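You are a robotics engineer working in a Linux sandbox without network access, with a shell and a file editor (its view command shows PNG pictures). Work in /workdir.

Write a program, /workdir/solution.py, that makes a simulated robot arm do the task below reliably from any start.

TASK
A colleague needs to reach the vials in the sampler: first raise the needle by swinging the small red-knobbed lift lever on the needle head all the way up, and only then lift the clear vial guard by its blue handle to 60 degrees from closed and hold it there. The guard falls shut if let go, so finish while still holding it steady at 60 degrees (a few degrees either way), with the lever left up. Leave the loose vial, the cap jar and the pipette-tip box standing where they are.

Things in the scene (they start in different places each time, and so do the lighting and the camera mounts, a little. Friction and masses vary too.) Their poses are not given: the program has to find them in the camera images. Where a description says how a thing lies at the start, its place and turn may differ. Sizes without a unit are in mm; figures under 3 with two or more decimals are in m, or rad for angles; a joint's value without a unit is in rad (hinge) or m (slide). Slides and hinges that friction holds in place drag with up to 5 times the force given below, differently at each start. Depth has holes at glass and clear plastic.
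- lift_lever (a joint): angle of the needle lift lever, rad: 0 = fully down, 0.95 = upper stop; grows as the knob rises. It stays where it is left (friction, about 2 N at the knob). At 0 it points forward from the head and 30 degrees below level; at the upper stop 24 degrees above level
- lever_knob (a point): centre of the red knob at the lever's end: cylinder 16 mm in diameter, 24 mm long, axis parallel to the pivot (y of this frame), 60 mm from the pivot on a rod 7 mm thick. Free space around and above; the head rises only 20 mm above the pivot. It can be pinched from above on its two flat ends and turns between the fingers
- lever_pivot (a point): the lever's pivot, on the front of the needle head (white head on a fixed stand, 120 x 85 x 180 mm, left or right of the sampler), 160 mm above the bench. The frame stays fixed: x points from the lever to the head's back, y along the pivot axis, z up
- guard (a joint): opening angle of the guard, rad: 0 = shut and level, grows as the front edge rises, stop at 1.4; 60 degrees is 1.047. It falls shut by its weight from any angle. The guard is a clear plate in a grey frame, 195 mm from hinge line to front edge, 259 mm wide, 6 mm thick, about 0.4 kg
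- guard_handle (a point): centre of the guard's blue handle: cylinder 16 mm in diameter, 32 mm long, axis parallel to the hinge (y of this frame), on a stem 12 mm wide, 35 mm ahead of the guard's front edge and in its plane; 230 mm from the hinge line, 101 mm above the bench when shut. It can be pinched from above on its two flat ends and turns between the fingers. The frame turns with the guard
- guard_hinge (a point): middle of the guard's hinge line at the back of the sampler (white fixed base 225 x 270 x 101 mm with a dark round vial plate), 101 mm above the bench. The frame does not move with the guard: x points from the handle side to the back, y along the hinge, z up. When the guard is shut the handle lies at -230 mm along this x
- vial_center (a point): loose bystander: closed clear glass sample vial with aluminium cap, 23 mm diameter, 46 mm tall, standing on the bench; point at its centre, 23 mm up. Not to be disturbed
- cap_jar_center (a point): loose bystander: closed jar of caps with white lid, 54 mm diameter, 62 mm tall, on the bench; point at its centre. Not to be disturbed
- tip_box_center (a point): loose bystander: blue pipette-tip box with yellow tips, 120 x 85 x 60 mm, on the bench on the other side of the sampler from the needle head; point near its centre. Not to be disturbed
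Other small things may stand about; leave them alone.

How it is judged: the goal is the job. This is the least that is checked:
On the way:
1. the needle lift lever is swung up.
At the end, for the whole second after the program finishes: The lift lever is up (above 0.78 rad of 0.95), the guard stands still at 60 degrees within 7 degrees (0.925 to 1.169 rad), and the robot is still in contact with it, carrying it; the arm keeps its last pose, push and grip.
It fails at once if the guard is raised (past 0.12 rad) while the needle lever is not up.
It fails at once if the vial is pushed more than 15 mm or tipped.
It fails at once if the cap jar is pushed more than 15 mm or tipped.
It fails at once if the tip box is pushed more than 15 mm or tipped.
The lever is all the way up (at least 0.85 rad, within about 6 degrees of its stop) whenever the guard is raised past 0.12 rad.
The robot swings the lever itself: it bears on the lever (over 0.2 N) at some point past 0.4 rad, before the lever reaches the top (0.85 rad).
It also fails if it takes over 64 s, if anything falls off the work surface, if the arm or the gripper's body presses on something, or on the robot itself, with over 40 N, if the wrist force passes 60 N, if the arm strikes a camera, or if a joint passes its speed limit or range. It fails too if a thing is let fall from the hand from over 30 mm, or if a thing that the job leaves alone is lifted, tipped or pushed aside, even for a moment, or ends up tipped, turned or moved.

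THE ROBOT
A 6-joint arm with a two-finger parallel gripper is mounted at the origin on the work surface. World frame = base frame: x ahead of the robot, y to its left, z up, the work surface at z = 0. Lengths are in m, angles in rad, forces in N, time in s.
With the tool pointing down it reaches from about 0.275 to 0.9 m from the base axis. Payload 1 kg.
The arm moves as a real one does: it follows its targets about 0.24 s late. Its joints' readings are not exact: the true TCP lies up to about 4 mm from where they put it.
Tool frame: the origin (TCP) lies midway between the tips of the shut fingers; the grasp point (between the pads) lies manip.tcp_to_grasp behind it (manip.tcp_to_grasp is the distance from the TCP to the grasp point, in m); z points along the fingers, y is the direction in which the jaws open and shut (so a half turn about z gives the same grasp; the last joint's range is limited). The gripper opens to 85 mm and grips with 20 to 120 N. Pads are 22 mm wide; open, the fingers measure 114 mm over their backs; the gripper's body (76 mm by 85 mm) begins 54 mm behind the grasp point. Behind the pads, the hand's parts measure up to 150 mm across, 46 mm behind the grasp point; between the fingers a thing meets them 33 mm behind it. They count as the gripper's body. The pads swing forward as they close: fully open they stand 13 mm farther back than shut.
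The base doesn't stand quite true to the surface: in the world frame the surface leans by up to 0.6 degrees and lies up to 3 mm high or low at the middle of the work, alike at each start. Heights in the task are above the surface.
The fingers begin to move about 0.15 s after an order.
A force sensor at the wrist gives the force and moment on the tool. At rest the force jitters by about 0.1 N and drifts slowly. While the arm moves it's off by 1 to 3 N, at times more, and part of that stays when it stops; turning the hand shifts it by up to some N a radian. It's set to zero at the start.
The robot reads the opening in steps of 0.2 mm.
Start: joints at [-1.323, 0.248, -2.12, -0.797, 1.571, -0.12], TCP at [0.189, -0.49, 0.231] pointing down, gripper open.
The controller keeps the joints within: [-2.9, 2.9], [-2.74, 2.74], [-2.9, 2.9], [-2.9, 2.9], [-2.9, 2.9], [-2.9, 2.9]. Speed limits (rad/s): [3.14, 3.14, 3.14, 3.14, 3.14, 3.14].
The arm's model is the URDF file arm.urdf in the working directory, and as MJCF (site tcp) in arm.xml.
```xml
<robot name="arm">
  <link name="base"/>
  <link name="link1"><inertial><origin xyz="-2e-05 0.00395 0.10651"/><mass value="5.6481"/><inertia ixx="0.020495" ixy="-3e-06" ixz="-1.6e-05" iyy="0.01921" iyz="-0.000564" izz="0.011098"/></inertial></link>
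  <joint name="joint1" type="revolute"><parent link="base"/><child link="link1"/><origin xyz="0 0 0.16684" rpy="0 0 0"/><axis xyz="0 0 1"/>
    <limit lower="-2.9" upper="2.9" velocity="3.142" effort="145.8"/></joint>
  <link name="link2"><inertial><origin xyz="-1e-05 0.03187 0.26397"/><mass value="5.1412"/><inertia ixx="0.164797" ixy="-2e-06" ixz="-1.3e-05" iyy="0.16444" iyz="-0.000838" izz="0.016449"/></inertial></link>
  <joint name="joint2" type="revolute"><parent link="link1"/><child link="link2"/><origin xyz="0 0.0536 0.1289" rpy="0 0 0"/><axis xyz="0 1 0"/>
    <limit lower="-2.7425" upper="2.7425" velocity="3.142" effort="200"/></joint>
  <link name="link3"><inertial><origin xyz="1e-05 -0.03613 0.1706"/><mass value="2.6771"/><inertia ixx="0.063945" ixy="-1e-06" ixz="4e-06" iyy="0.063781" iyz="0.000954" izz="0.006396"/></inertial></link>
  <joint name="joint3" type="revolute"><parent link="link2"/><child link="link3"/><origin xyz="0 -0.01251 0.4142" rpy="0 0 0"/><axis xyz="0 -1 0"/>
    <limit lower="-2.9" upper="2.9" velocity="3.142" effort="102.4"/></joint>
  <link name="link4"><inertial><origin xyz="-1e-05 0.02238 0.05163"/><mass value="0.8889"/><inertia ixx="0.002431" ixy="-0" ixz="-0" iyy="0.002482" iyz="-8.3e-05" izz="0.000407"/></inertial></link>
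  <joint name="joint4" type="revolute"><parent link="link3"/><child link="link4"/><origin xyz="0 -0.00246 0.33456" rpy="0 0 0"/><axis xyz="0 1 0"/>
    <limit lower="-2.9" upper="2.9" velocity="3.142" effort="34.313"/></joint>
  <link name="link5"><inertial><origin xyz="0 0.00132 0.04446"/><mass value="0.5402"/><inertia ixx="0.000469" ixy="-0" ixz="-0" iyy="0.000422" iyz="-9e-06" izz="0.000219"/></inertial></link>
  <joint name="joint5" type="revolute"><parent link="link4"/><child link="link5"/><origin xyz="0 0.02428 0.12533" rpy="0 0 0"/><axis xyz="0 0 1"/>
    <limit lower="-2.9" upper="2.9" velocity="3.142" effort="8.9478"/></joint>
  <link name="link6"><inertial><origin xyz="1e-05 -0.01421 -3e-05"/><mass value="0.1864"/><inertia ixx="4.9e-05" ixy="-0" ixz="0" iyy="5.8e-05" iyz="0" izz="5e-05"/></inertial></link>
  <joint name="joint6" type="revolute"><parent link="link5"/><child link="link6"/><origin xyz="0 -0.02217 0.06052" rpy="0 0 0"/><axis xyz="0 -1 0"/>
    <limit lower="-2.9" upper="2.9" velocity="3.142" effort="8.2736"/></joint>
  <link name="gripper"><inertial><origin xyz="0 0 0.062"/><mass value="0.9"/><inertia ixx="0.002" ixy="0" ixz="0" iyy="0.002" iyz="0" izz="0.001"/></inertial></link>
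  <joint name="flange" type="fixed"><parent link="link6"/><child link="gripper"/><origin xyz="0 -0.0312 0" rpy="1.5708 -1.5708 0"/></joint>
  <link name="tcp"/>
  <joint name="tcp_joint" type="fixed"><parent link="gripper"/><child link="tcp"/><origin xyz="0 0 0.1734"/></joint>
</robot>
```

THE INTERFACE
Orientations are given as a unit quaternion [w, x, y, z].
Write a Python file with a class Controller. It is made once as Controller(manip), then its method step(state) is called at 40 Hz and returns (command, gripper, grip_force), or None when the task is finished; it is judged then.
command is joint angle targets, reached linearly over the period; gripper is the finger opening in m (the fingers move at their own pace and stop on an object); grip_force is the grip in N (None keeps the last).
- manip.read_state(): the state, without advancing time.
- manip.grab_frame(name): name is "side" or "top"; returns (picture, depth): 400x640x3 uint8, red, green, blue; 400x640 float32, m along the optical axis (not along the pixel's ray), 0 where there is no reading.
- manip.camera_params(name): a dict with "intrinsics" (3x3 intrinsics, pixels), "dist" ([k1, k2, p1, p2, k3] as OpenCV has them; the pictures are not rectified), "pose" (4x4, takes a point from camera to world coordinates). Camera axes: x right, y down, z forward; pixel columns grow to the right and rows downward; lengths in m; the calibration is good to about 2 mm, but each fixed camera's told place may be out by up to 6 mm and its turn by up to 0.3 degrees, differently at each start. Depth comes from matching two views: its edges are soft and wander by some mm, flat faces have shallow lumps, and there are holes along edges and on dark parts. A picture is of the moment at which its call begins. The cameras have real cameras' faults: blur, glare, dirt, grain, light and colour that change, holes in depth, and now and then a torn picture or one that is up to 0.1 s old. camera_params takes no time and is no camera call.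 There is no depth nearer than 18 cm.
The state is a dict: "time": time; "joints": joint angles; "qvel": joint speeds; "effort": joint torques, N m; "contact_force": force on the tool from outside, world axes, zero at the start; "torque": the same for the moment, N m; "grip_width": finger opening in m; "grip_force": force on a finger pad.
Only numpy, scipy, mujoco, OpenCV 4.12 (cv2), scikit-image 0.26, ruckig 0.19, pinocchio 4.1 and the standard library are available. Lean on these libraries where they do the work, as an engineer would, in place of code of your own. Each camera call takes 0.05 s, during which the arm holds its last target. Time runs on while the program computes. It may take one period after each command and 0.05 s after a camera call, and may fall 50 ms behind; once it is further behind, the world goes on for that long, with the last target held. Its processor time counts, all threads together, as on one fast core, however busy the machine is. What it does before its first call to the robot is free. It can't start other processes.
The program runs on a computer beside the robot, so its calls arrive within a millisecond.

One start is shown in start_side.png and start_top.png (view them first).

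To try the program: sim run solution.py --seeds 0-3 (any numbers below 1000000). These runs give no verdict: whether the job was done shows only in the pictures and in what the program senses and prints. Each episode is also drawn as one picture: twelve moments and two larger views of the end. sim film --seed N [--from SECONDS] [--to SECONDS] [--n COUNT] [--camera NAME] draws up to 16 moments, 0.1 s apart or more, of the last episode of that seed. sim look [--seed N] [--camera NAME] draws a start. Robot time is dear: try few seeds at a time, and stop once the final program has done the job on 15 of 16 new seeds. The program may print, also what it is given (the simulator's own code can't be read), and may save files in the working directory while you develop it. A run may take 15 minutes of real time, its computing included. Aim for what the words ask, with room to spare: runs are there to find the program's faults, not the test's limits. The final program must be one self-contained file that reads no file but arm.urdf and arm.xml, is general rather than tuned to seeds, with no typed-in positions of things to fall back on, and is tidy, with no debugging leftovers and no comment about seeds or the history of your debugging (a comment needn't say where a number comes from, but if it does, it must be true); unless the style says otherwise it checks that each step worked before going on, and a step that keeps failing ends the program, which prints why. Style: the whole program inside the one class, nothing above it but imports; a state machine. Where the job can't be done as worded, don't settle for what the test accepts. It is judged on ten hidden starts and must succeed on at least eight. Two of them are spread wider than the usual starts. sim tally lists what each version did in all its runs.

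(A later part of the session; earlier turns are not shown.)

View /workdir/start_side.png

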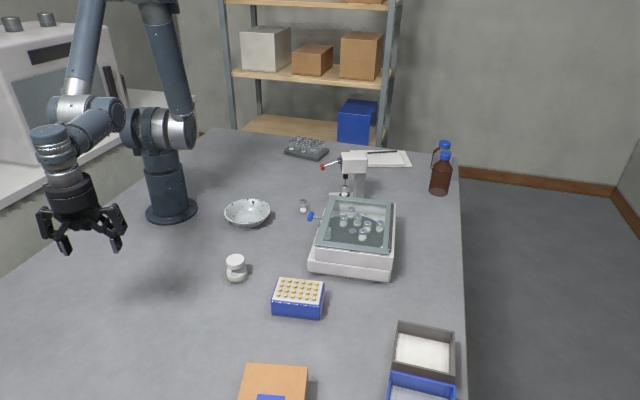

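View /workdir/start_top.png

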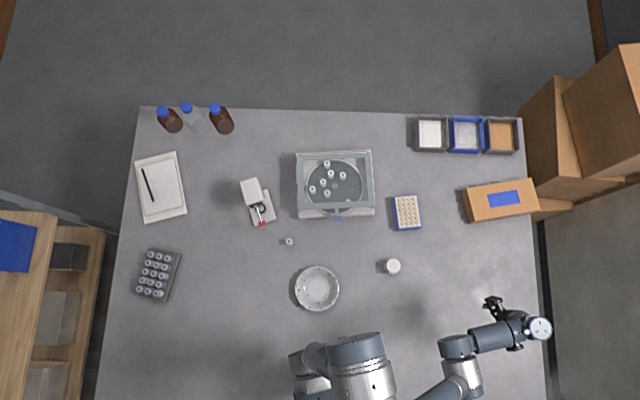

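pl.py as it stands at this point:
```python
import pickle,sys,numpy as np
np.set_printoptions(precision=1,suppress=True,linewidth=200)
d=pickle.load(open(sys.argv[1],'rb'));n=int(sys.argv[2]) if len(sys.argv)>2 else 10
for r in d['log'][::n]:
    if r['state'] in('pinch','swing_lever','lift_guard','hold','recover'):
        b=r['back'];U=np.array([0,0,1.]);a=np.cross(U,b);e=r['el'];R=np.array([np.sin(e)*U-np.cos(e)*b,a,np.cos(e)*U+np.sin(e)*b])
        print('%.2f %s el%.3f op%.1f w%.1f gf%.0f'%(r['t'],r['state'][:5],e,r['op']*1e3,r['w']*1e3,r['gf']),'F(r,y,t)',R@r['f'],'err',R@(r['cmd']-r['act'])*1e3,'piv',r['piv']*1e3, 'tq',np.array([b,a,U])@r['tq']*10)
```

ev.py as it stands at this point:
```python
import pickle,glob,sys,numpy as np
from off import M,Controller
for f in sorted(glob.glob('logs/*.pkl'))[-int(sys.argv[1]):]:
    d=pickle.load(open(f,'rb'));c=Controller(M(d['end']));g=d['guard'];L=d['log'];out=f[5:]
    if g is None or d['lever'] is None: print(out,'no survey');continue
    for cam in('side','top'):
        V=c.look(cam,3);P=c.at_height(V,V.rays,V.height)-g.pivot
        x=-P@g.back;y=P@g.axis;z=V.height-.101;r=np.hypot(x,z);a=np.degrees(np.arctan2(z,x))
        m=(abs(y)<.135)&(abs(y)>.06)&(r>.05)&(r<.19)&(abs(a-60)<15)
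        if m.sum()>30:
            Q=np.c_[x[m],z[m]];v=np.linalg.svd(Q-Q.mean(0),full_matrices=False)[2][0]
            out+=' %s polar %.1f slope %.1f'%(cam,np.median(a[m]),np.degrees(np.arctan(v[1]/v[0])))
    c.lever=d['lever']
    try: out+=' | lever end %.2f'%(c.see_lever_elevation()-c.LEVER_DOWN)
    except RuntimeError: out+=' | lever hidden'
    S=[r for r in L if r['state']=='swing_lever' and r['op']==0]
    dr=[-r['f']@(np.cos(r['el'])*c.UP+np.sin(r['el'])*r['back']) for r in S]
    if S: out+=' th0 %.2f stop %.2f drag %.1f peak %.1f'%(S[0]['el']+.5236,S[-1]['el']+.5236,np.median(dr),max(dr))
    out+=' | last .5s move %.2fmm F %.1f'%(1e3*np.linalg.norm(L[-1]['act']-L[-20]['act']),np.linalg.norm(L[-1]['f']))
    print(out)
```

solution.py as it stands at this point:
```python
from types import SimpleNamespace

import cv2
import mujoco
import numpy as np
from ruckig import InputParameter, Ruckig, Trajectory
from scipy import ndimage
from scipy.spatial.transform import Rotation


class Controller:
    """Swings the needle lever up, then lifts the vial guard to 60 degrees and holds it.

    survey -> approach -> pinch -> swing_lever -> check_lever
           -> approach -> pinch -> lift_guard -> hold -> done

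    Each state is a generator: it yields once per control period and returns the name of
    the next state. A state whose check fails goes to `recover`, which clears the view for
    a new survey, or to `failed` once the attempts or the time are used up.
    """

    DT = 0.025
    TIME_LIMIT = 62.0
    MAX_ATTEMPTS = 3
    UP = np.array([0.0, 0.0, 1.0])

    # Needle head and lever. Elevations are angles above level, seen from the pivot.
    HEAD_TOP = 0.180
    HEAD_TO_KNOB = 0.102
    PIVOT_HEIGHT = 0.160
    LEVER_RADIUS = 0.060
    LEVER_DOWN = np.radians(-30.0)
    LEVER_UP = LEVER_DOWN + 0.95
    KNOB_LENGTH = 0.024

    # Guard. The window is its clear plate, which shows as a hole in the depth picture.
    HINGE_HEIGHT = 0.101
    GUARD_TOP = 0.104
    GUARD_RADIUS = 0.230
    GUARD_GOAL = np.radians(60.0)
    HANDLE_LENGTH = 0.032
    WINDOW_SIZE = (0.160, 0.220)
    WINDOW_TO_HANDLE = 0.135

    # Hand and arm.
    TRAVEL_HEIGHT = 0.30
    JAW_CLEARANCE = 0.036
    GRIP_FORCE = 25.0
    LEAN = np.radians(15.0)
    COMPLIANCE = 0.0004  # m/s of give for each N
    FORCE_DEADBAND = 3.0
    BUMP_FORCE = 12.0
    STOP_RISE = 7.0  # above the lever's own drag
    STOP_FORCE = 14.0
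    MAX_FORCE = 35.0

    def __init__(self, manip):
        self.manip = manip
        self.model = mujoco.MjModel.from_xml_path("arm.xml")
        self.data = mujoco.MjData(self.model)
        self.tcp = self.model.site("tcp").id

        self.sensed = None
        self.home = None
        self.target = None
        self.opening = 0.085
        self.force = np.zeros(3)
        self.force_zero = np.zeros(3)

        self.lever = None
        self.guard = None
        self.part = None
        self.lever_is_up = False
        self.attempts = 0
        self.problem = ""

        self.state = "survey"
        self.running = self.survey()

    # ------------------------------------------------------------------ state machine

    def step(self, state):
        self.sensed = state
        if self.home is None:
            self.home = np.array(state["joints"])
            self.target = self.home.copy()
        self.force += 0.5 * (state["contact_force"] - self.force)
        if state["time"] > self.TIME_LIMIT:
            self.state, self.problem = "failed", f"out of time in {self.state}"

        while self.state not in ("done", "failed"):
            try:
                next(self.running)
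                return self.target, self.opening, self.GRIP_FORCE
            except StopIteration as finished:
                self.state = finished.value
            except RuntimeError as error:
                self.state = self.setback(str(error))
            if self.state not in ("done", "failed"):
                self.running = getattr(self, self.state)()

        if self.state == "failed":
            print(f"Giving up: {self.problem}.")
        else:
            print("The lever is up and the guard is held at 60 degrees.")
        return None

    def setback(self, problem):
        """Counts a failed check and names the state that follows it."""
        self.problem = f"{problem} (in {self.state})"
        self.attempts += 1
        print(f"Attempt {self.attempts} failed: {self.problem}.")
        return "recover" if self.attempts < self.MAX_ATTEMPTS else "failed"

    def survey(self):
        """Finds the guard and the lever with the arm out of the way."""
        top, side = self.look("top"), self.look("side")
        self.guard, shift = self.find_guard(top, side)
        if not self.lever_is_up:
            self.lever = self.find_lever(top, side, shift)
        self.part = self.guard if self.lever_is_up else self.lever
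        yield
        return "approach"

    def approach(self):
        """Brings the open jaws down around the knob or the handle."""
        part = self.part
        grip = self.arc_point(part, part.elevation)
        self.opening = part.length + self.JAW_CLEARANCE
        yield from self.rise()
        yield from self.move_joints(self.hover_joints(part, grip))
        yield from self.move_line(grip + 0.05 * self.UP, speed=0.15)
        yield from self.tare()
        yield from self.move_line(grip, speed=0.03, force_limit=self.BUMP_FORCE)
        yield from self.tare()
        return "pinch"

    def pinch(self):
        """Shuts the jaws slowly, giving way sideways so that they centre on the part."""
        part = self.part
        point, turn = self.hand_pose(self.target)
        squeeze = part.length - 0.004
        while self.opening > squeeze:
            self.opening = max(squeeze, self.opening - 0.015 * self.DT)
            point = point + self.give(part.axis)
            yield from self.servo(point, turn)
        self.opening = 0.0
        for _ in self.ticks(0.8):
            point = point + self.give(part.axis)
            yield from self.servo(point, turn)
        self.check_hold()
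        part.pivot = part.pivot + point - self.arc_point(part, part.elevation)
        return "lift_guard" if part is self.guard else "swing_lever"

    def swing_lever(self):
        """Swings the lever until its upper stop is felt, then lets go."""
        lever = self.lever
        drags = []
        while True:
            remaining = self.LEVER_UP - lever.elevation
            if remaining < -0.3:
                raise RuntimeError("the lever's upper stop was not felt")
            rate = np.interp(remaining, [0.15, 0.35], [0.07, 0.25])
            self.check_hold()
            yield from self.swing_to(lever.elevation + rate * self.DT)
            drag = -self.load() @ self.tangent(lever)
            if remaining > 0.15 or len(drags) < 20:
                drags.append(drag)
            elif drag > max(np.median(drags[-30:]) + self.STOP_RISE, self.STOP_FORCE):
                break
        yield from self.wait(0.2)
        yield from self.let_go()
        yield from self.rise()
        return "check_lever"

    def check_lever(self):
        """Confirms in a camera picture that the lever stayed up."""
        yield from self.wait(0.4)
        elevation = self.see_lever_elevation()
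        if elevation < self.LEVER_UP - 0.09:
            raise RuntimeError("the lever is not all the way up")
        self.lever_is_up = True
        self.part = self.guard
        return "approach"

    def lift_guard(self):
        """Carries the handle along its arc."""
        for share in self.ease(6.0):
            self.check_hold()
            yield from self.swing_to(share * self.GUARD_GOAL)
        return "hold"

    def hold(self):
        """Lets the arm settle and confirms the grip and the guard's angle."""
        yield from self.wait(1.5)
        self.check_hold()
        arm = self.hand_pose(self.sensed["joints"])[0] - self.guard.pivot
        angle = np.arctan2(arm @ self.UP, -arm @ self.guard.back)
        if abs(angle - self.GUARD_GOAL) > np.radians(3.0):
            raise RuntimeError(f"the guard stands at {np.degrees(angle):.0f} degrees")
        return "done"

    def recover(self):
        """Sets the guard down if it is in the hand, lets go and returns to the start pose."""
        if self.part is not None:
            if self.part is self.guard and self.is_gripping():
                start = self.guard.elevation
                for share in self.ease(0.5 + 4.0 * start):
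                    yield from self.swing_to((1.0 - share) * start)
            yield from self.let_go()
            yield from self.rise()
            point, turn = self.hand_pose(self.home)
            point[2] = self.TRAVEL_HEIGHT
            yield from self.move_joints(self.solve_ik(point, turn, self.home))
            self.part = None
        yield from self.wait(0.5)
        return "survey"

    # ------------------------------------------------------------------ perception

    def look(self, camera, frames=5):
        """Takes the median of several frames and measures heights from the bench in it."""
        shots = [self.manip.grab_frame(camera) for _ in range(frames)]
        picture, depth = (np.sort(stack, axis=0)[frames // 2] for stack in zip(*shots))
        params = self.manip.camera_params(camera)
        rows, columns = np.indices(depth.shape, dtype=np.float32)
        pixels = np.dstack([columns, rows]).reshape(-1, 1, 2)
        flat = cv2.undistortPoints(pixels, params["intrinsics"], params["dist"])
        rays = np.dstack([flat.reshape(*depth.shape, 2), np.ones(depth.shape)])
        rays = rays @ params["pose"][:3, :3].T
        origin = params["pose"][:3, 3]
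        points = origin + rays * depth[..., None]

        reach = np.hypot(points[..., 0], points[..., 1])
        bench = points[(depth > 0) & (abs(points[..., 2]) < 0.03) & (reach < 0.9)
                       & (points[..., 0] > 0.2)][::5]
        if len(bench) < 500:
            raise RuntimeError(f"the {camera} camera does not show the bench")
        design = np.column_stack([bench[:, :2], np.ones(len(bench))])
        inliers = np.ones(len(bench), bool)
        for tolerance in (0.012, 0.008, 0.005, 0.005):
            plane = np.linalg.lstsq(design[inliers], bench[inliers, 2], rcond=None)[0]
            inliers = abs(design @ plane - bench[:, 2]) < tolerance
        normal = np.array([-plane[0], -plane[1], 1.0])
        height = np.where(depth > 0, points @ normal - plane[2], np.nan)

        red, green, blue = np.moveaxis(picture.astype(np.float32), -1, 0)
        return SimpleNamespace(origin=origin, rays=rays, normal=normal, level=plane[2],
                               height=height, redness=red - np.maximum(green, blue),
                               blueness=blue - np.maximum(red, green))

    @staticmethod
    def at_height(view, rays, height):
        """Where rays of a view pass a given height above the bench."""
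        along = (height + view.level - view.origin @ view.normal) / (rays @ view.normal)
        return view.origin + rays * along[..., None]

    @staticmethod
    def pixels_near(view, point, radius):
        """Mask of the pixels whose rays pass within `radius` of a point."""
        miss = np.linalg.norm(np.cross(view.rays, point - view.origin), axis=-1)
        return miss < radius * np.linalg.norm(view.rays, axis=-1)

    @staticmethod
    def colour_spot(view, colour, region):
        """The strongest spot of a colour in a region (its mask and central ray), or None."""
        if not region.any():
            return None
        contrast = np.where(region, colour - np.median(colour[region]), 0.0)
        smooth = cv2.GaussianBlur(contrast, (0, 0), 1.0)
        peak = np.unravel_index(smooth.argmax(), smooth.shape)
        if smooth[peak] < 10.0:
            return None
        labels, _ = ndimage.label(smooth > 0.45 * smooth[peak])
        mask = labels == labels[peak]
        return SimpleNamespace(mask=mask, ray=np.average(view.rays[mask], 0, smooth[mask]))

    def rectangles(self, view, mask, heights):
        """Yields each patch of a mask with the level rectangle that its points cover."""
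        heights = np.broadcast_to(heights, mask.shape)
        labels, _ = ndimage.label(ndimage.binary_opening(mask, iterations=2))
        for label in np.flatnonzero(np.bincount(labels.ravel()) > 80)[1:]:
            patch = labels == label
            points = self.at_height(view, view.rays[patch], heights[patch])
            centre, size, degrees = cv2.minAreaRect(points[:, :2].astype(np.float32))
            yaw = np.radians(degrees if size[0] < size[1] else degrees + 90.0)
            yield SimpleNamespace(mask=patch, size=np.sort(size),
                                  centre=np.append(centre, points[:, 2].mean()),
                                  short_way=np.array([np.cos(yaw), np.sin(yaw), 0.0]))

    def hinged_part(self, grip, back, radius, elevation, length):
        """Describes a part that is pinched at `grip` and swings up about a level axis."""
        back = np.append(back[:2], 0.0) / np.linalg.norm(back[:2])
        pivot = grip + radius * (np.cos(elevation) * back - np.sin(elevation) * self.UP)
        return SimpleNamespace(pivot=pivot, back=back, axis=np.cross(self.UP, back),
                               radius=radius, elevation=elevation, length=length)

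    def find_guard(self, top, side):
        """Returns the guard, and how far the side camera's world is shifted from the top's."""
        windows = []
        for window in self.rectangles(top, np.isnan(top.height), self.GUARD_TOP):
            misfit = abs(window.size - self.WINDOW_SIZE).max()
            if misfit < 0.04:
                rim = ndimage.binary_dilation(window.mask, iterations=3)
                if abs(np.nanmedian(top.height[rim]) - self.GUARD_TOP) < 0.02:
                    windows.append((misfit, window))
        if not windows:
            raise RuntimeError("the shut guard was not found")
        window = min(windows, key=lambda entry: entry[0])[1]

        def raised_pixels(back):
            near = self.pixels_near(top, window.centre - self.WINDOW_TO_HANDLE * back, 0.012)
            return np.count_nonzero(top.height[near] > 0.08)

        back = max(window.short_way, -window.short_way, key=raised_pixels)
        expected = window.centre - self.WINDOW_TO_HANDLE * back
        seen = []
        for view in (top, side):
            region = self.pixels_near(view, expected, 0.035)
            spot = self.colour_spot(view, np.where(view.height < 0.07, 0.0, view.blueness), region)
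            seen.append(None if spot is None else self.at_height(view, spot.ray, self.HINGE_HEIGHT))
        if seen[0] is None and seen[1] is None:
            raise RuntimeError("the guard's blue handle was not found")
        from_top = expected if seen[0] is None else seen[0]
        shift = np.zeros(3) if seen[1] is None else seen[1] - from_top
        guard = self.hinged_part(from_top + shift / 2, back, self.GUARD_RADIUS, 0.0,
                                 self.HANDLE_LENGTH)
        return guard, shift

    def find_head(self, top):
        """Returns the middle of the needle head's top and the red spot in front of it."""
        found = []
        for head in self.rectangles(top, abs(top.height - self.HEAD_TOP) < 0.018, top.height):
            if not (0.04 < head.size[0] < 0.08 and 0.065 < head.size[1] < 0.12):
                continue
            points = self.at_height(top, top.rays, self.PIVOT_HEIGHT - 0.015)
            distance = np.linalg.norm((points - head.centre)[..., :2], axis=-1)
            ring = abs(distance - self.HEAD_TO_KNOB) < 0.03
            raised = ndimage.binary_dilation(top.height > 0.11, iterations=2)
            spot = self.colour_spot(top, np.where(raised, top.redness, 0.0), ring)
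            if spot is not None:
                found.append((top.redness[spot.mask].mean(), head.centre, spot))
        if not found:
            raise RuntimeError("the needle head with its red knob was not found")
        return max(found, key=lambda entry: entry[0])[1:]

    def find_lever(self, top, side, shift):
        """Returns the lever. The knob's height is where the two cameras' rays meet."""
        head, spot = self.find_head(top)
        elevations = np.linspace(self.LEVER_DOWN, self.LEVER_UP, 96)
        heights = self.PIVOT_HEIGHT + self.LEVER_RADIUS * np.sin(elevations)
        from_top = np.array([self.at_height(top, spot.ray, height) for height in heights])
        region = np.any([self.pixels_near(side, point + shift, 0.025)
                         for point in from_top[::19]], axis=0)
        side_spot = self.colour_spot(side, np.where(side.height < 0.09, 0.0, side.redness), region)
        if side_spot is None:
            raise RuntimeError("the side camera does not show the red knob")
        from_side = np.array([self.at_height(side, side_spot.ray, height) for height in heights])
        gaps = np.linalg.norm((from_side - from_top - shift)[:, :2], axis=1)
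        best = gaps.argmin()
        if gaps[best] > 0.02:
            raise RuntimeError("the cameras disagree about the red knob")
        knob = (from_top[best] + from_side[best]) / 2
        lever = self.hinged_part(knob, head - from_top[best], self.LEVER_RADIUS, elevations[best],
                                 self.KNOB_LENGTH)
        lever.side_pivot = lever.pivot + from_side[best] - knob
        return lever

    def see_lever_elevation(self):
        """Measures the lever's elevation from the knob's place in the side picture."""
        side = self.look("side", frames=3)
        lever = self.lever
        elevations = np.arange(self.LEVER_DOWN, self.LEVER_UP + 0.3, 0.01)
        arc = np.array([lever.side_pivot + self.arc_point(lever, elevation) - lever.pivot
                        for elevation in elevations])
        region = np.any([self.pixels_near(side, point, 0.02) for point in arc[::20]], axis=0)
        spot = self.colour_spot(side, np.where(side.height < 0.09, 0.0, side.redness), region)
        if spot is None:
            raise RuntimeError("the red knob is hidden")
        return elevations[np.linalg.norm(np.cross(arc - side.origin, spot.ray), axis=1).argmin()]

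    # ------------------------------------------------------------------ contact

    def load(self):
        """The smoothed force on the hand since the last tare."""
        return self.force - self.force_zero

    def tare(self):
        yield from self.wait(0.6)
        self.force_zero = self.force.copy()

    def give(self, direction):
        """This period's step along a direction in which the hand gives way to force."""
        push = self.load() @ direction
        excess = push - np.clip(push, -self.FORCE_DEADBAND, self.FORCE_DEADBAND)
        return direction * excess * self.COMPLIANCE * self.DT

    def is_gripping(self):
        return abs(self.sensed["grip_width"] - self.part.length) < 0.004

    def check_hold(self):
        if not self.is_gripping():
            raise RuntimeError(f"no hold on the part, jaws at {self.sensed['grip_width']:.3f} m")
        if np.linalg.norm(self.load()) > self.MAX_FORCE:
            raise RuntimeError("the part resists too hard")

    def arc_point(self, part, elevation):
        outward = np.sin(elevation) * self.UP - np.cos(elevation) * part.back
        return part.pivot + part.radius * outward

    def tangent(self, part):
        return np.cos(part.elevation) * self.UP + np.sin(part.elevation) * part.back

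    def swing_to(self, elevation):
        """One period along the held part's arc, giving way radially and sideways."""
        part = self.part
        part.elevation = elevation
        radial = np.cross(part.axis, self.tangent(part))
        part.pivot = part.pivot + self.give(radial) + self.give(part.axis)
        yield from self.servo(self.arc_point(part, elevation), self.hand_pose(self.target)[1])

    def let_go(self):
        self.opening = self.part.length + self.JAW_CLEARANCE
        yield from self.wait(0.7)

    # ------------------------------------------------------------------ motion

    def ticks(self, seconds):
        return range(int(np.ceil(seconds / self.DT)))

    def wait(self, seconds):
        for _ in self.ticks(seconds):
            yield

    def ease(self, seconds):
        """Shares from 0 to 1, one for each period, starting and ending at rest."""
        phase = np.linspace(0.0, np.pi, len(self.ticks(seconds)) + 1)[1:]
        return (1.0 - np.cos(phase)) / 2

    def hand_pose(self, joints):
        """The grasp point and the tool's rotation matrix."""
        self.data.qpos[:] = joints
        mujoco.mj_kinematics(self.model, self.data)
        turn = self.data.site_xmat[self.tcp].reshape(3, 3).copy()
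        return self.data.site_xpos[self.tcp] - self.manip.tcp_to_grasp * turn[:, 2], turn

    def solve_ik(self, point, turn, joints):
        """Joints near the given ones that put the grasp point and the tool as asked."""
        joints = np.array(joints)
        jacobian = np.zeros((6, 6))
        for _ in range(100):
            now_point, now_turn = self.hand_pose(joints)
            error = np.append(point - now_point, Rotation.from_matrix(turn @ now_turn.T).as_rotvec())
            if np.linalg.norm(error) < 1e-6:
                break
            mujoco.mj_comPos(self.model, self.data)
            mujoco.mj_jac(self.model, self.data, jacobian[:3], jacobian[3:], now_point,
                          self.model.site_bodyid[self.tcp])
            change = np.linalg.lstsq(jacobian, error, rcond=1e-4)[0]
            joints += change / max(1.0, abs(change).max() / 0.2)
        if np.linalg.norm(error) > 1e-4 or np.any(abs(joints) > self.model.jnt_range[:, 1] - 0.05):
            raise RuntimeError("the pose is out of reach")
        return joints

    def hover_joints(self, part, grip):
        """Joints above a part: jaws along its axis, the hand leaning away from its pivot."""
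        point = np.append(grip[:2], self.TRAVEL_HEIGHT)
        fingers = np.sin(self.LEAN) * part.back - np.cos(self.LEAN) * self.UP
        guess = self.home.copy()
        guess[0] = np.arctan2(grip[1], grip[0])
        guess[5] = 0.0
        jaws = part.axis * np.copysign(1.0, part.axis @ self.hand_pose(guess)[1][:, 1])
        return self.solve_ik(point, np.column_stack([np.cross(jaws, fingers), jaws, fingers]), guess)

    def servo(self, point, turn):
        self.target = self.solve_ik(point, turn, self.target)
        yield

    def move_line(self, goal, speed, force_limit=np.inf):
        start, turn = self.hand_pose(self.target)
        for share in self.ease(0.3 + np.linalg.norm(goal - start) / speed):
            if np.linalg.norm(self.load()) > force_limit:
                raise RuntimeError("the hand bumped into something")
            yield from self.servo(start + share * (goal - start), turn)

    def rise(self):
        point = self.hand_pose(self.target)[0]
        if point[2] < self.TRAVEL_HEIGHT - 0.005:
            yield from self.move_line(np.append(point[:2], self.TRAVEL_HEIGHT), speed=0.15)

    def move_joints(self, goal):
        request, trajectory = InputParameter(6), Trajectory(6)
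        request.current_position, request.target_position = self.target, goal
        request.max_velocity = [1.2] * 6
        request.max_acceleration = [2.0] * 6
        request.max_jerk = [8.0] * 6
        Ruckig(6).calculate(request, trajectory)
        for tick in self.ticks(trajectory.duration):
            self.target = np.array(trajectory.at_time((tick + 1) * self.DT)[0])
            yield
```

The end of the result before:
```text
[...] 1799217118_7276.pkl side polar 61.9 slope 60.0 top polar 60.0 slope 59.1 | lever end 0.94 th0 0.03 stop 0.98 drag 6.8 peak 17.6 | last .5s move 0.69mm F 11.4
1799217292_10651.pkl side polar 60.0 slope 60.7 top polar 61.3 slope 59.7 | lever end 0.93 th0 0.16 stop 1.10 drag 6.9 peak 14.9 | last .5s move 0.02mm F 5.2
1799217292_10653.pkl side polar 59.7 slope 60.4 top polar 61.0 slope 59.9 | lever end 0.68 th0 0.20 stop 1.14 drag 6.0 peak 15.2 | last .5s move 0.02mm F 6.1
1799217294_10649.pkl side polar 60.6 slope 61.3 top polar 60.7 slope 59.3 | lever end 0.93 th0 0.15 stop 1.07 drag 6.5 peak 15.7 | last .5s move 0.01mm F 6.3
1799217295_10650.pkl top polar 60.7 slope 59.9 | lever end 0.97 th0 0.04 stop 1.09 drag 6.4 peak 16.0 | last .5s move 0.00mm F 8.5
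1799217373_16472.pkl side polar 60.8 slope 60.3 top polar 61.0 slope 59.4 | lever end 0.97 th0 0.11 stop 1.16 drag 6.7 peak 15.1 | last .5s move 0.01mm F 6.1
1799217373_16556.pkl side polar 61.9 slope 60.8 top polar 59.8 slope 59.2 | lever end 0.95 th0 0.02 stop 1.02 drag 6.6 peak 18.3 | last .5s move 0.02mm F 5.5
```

```bash
cd /workdir; python3 pl.py logs/1799217373_16472.pkl 10 | grep swing | cut -c1-100; python3 - <<'E'
import pickle,cv2,numpy as np
d=pickle.load(open('logs/1799217292_10653.pkl','rb'))
A=[cv2.resize(d[k]['side']['f'][0][0][90:230,270:450],None,fx=5,fy=5,interpolation=cv2.INTER_CUBIC) for k in('first','end')]
cv2.imwrite('x.png',np.hstack(A)[...,::-1])
E
```

View /workdir/x.png

```text
11.33 swing el-0.374 op0.0 w23.7 gf25 F(r,y,t) [-0.6 -7.1  0.9] err [0.2 1.7 1.3] piv [ 603.5 -190. 
11.58 swing el-0.311 op0.0 w23.7 gf25 F(r,y,t) [-3.  -6.8 -2.7] err [0.3 1.3 4.4] piv [ 603.5 -190.3
11.83 swing el-0.249 op0.0 w23.7 gf25 F(r,y,t) [-4.1 -7.1 -5.5] err [0.4 0.9 5.4] piv [ 603.5 -190.7
12.08 swing el-0.186 op0.0 w23.7 gf25 F(r,y,t) [-3.8 -6.7 -5.9] err [0.3 0.5 5.7] piv [ 603.6 -191.1
12.33 swing el-0.124 op0.0 w23.7 gf25 F(r,y,t) [-3.9 -5.4 -6. ] err [0.2 0.2 6. ] piv [ 603.7 -191.4
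12.58 swing el-0.061 op0.0 w23.7 gf25 F(r,y,t) [-4.2 -5.7 -5.9] err [ 0.  -0.1  6.3] piv [ 603.8 -19
12.83 swing el0.001 op0.0 w23.7 gf25 F(r,y,t) [-4.3 -5.4 -6. ] err [-0.1 -0.3  6.6] piv [ 603.9 -192
13.08 swing el0.064 op0.0 w23.7 gf25 F(r,y,t) [-4.3 -5.2 -5.5] err [-0.2 -0.5  7. ] piv [ 604.  -192
13.33 swing el0.123 op0.0 w23.7 gf25 F(r,y,t) [-6.2 -6.  -5.9] err [-0.5 -0.8  7.1] piv [ 604.2 -192
13.58 swing el0.170 op0.0 w23.7 gf25 F(r,y,t) [-7.3 -6.1 -5.8] err [-1.  -1.1  6.9] piv [ 604.7 -192
13.83 swing el0.207 op0.0 w23.7 gf25 F(r,y,t) [-6.2 -5.7 -5. ] err [-1.4 -1.3  7.2] piv [ 605.1 -193
14.08 swing el0.237 op0.0 w23.7 gf25 F(r,y,t) [-4.7 -4.3 -5.7] err [-1.7 -1.5  7.6] piv [ 605.3 -193
14.33 swing el0.261 op0.0 w23.7 gf25 F(r,y,t) [-1.3 -3.1 -6.2] err [-1.8 -1.6  7.5] piv [ 605.4 -193
14.58 swing el0.280 op0.0 w23.7 gf25 F(r,y,t) [ 4.7 -1.  -7. ] err [-1.9 -1.5  5.7] piv [ 605.3 -193
14.83 swing el0.298 op0.0 w23.7 gf25 F(r,y,t) [ 4.5 -0.7 -6.8] err [-1.7 -1.4  5.6] piv [ 605.2 -193
15.08 swing el0.315 op0.0 w23.7 gf25 F(r,y,t) [ 3.7 -0.8 -7.1] err [-1.6 -1.4  5.5] piv [ 605.  -193
15.33 swing el0.333 op0.0 w23.7 gf25 F(r,y,t) [ 3.4 -0.6 -6.9] err [-1.5 -1.4  5.4] piv [ 605.  -193
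15.58 swing el0.350 op0.0 w23.7 gf25 F(r,y,t) [ 3.5 -0.3 -6.8] err [-1.4 -1.4  5.4] piv [ 604.9 -193
15.83 swing el0.368 op0.0 w23.7 gf25 F(r,y,t) [ 3.6 -0.1 -6.3] err [-1.4 -1.4  5.4] piv [ 604.9 -193
16.08 swing el0.385 op0.0 w23.7 gf25 F(r,y,t) [ 3.9 -0.  -6.5] err [-1.3 -1.4  5.4] piv [ 604.8 -193
16.33 swing el0.403 op0.0 w23.7 gf25 F(r,y,t) [ 3.2  0.7 -7.2] err [-1.3 -1.3  5.5] piv [ 604.8 -193
16.58 swing el0.420 op0.0 w23.7 gf25 F(r,y,t) [ 3.5  0.6 -6.5] err [-1.2 -1.3  5.6] piv [ 604.8 -193
16.83 swing el0.438 op0.0 w23.7 gf25 F(r,y,t) [ 3.4  1.  -6.6] err [-1.2 -1.3  5.6] piv [ 604.7 -193
17.08 swing el0.455 op0.0 w23.7 gf25 F(r,y,t) [ 3.6  1.7 -6.9] err [-1.2 -1.3  5.7] piv [ 604.7 -193
17.33 swing el0.473 op0.0 w23.7 gf25 F(r,y,t) [ 3.6  2.1 -6.6] err [-1.1 -1.3  5.8] piv [ 604.7 -193
17.58 swing el0.490 op0.0 w23.7 gf25 F(r,y,t) [ 2.9  2.4 -7.2] err [-1.1 -1.3  5.9] piv [ 604.6 -193
17.83 swing el0.508 op0.0 w23.7 gf25 F(r,y,t) [ 3.5  3.1 -6.7] err [-1.  -1.2  5.9] piv [ 604.6 -193
18.08 swing el0.525 op0.0 w23.7 gf25 F(r,y,t) [ 3.8  2.7 -7. ] err [-0.9 -1.2  6. ] piv [ 604.5 -193
18.33 swing el0.543 op0.0 w23.7 gf25 F(r,y,t) [ 3.3  2.8 -7.3] err [-0.8 -1.2  6.2] piv [ 604.5 -193
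18.58 swing el0.560 op0.0 w23.7 gf25 F(r,y,t) [ 1.1  2.  -8.9] err [-0.8 -1.2  7.2] piv [ 604.5 -193
18.83 swing el0.578 op0.0 w23.7 gf25 F(r,y,t) [ -0.5   1.6 -10.1] err [-0.7 -1.2  8.2] piv [ 604.5 -
19.08 swing el0.595 op0.0 w23.7 gf25 F(r,y,t) [ -1.7   1.1 -11.5] err [-0.5 -1.3  9.2] piv [ 604.5 -
19.33 swing el0.613 op0.0 w23.7 gf25 F(r,y,t) [ -2.6   0.7 -12.7] err [-0.4 -1.3 10.1] piv [ 604.5 -
19.58 swing el0.630 op0.0 w23.7 gf25 F(r,y,t) [ -3.7   0.2 -13.9] err [-0.2 -1.3 11.2] piv [ 604.5 -
19.83 swing el0.634 op0.0 w23.7 gf25 F(r,y,t) [ -3.7   0.  -15.1] err [-0.2 -1.3 11.3] piv [ 604.5 -
20.08 swing el0.634 op60.0 w33.3 gf0 F(r,y,t) [-1.4  0.5  5.1] err [ 0.1 -0.3 -0.4] piv [ 604.5 -193
20.33 swing el0.634 op60.0 w60.0 gf0 F(r,y,t) [-0.3 -0.2 -0.3] err [-0.1  0.2 -1.4] piv [ 604.5 -193
20.58 swing el0.634 op60.0 w60.0 gf0 F(r,y,t) [-0.   0.   0.3] err [ 0.2  0.4 -1.5] piv [ 604.5 -193
20.83 swing el0.634 op60.0 w60.0 gf0 F(r,y,t) [-1.  -0.4 -0.4] err [11.  -0.2 15.5] piv [ 604.5 -193
21.08 swing el0.634 op60.0 w60.0 gf0 F(r,y,t) [0.3 0.1 0.6] err [21.4 -0.2 29.6] piv [ 604.5 -193.3 
21.33 swing el0.634 op60.0 w60.0 gf0 F(r,y,t) [-1.   0.3 -1.5] err [21.9 -0.1 29.8] piv [ 604.5 -193
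21.58 swing el0.634 op60.0 w60.0 gf0 F(r,y,t) [-0.7  0.1  1.5] err [10.4 -0.1 14.3] piv [ 604.5 -193
```

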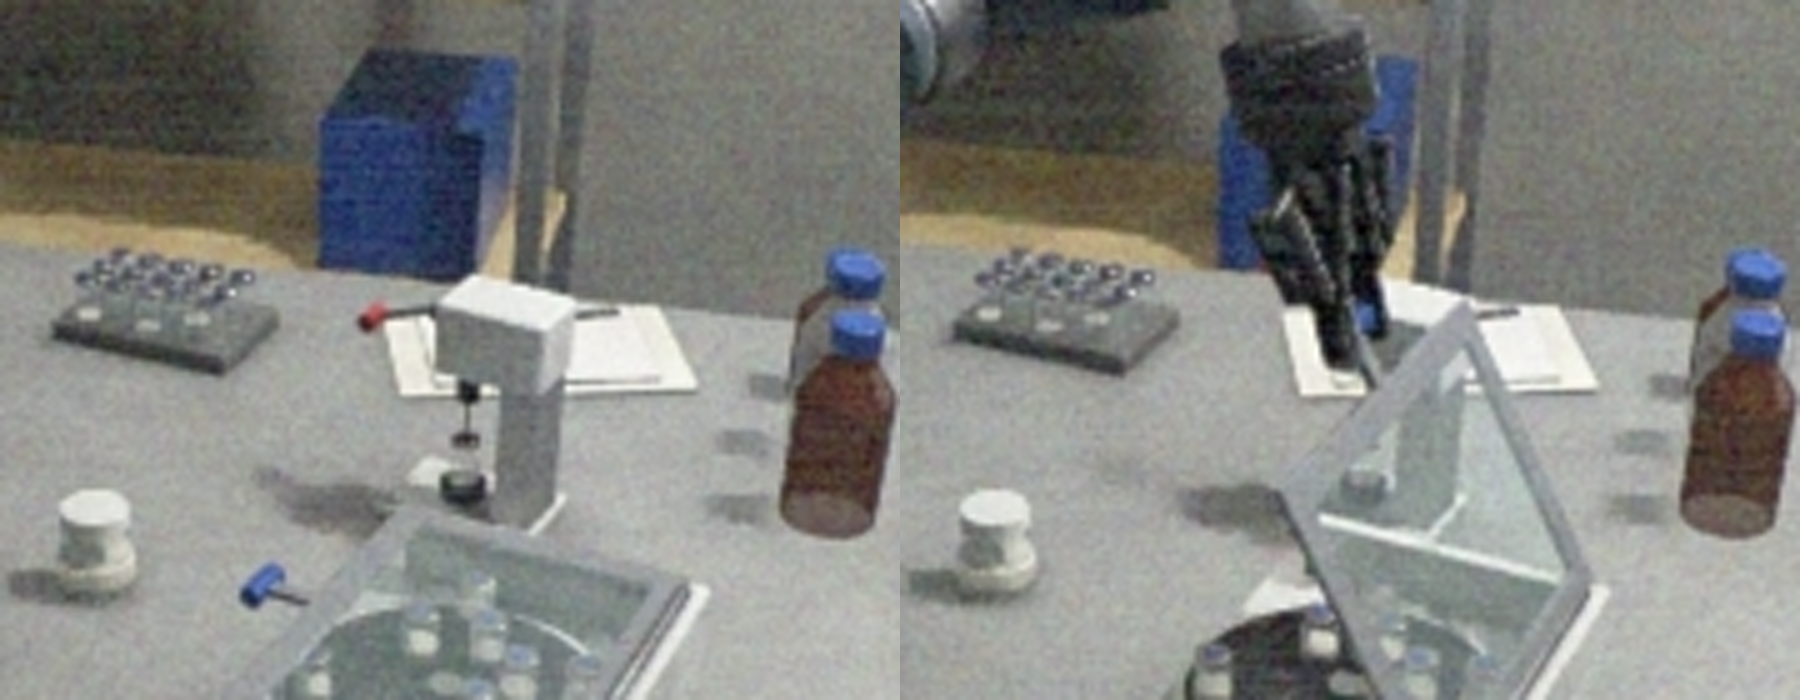

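```bash
cd /workdir; python3 - <<'E'
s=open('solution.py').read()
def rep(a,b):
    global s
    assert s.count(a)==1,a
    s=s.replace(a,b)
rep("""self.LEVER_UP - lever.elevation
            if remaining < -0.3:""","""self.LEVER_UP - self.held_elevation()
            if remaining < -0.25:""")
rep("[0.15, 0.35], [0.07, 0.25]","[0.1, 0.3], [0.07, 0.25]")
rep("""        arm = self.hand_pose(self.sensed["joints"])[0] - self.guard.pivot
        angle = np.arctan2(arm @ self.UP, -arm @ self.guard.back)
""","""        angle = self.held_elevation()
""")
rep("""    def arc_point(""",'''    def held_elevation(self):
        """The held part's elevation by the joint readings, which trail the targets under load."""
        arm = self.hand_pose(self.sensed["joints"])[0] - self.part.pivot
        return np.arctan2(arm @ self.UP, -arm @ self.part.back)

    def arc_point(''')
open('solution.py','w').write(s)
E
cat solution.py tail.py > dev.py
cat dev.py - > fault.py <<'E'
_B2=Controller
class Controller(_B2):
    def survey(s):
        r=yield from super().survey()
        if s.attempts==0:
            p=s.lever if s.lever.pivot[1]>0 else s.guard
            p.pivot=p.pivot-0.03*p.back
        return r
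E
sim run fault.py --seeds 22-23 | grep -vE "drawn"; python3 ev.py 2
```

```text
seed 22: ran (55.09 s, 0.27 s of it while the program computed)
  peaks (forces smoothed over 0.04 s; joint_speed as a share of its limit): {'wrist_N': 17.92, 'joint_speed': 0.38}
  printed:
    0.0 survey w0.0855 [0. 0. 0.] ([375.4, 324.2, 164.3], 34.6, -0.504)
    1.1 approach w0.0855 [ 0.  0. -0.] ([350.7, 307.2, 164.3], 34.6, -0.504)
    8.5 pinch w0.0600 [0. 0. 0.] ([350.7, 307.2, 164.3], 34.6, -0.504)
    Attempt 1 failed: no hold on the part, jaws at 0.000 m (in pinch).
    12.0 recover w0.0000 [ 0.1 -0.   0.1] ([350.7, 307.2, 164.3], 34.6, -0.504)
    17.0 survey w0.0600 [-0.8 -0.2 -0.1] ([375.4, 324.2, 164.3], 34.6, -0.504)
    17.6 approach w0.0600 [-0.7 -0.1 -0.1] ([375.4, 324.2, 164.3], 34.6, -0.504)
    24.4 pinch w0.0600 [0. 0. 0.] ([375.4, 324.2, 164.3], 34.6, -0.504)
    27.8 swing_lever w0.0235 [ 4.1 -5.6 -0.2] ([377.4, 321.3, 164.3], 34.6, -0.497)
    35.9 check_lever w0.0600 [-0.3  0.  -0.9] ([381.6, 320.7, 164.1], 34.6, 0.556)
    seen lever 0.970  cmd 1.080
    36.2 approach w0.0600 [ 0.2 -0.3 -0. ] ([675.4, 83.0, 102.7], 26.9, 0.0)
    42.5 pinch w0.0679 [0. 0. 0.] ([675.4, 83.0, 102.7], 26.9, 0.0)
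    46.0 lift_guard w0.0315 [ 1.6 -5.  -0.3] ([675.9, 81.9, 102.7], 26.9, 0.0)
    52.0 hold w0.0315 [-1.  -3.7  0.1] ([678.7, 78.2, 102.4], 26.9, 1.047)
    The lever is up and the guard is held at 60 degrees.
    53.5 done w0.0315 [-4.6 -3.3  5.3] ([678.7, 78.2, 102.4], 26.9, 1.047)
    /workdir/logs/1799217527_23760.pkl
seed 23: ran (52.74 s, 0.14 s of it while the program computed)
  peaks (forces smoothed over 0.04 s; joint_speed as a share of its limit): {'wrist_N': 16.14, 'joint_speed': 0.37}
  printed:
    0.0 survey w0.0855 [0. 0. 0.] ([476.6, -372.2, 157.9], -17.6, -0.374)
    1.1 approach w0.0855 [-0.1  0.  -0. ] ([476.6, -372.2, 157.9], -17.6, -0.374)
    7.3 pinch w0.0600 [0. 0. 0.] ([476.6, -372.2, 157.9], -17.6, -0.374)
    10.8 swing_lever w0.0235 [1.  4.3 1.3] ([476.6, -372.0, 157.9], -17.6, -0.367)
    18.7 check_lever w0.0600 [0.  0.1 0.5] ([480.4, -371.1, 157.4], -17.6, 0.577)
    seen lever 0.930  cmd 1.101
    19.1 approach w0.0600 [ 0.   0.  -0.2] ([670.1, -96.7, 100.1], -17.8, 0.0)
    25.2 pinch w0.0679 [0. 0. 0.] ([670.1, -96.7, 100.1], -17.8, 0.0)
    Attempt 1 failed: no hold on the part, jaws at 0.000 m (in pinch).
    28.7 recover w0.0000 [ 0.1 -0.1  0. ] ([670.1, -96.7, 100.1], -17.8, 0.0)
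    33.4 survey w0.0679 [ 0.8 -0.9 -0.1] ([698.7, -105.8, 100.1], -17.8, 0.0)
    33.9 approach w0.0679 [ 0.8 -0.9 -0.1] ([698.7, -105.8, 100.1], -17.8, 0.0)
    40.2 pinch w0.0679 [0. 0. 0.] ([698.7, -105.8, 100.1], -17.8, 0.0)
    43.6 lift_guard w0.0315 [-0.7  3.   1.7] ([698.7, -105.8, 100.1], -17.8, 0.0)
    49.6 hold w0.0315 [-3.5 -3.  -0.8] ([700.6, -105.1, 98.7], -17.8, 1.047)
    The lever is up and the guard is held at 60 degrees.
    51.1 done w0.0315 [-5.1 -2.8  1.6] ([700.6, -105.1, 98.7], -17.8, 1.047)
    /workdir/logs/1799217524_23761.pkl
2 run
1799217524_23761.pkl side polar 60.2 slope 60.8 top polar 61.4 slope 59.4 | lever end 0.93 th0 0.16 stop 1.10 drag 6.8 peak 15.7 | last .5s move 0.01mm F 6.0
1799217527_23760.pkl side polar 59.1 slope 60.8 top polar 60.5 slope 60.0 | lever end 0.97 th0 0.03 stop 1.08 drag 6.3 peak 15.9 | last .5s move 0.01mm F 7.8
```

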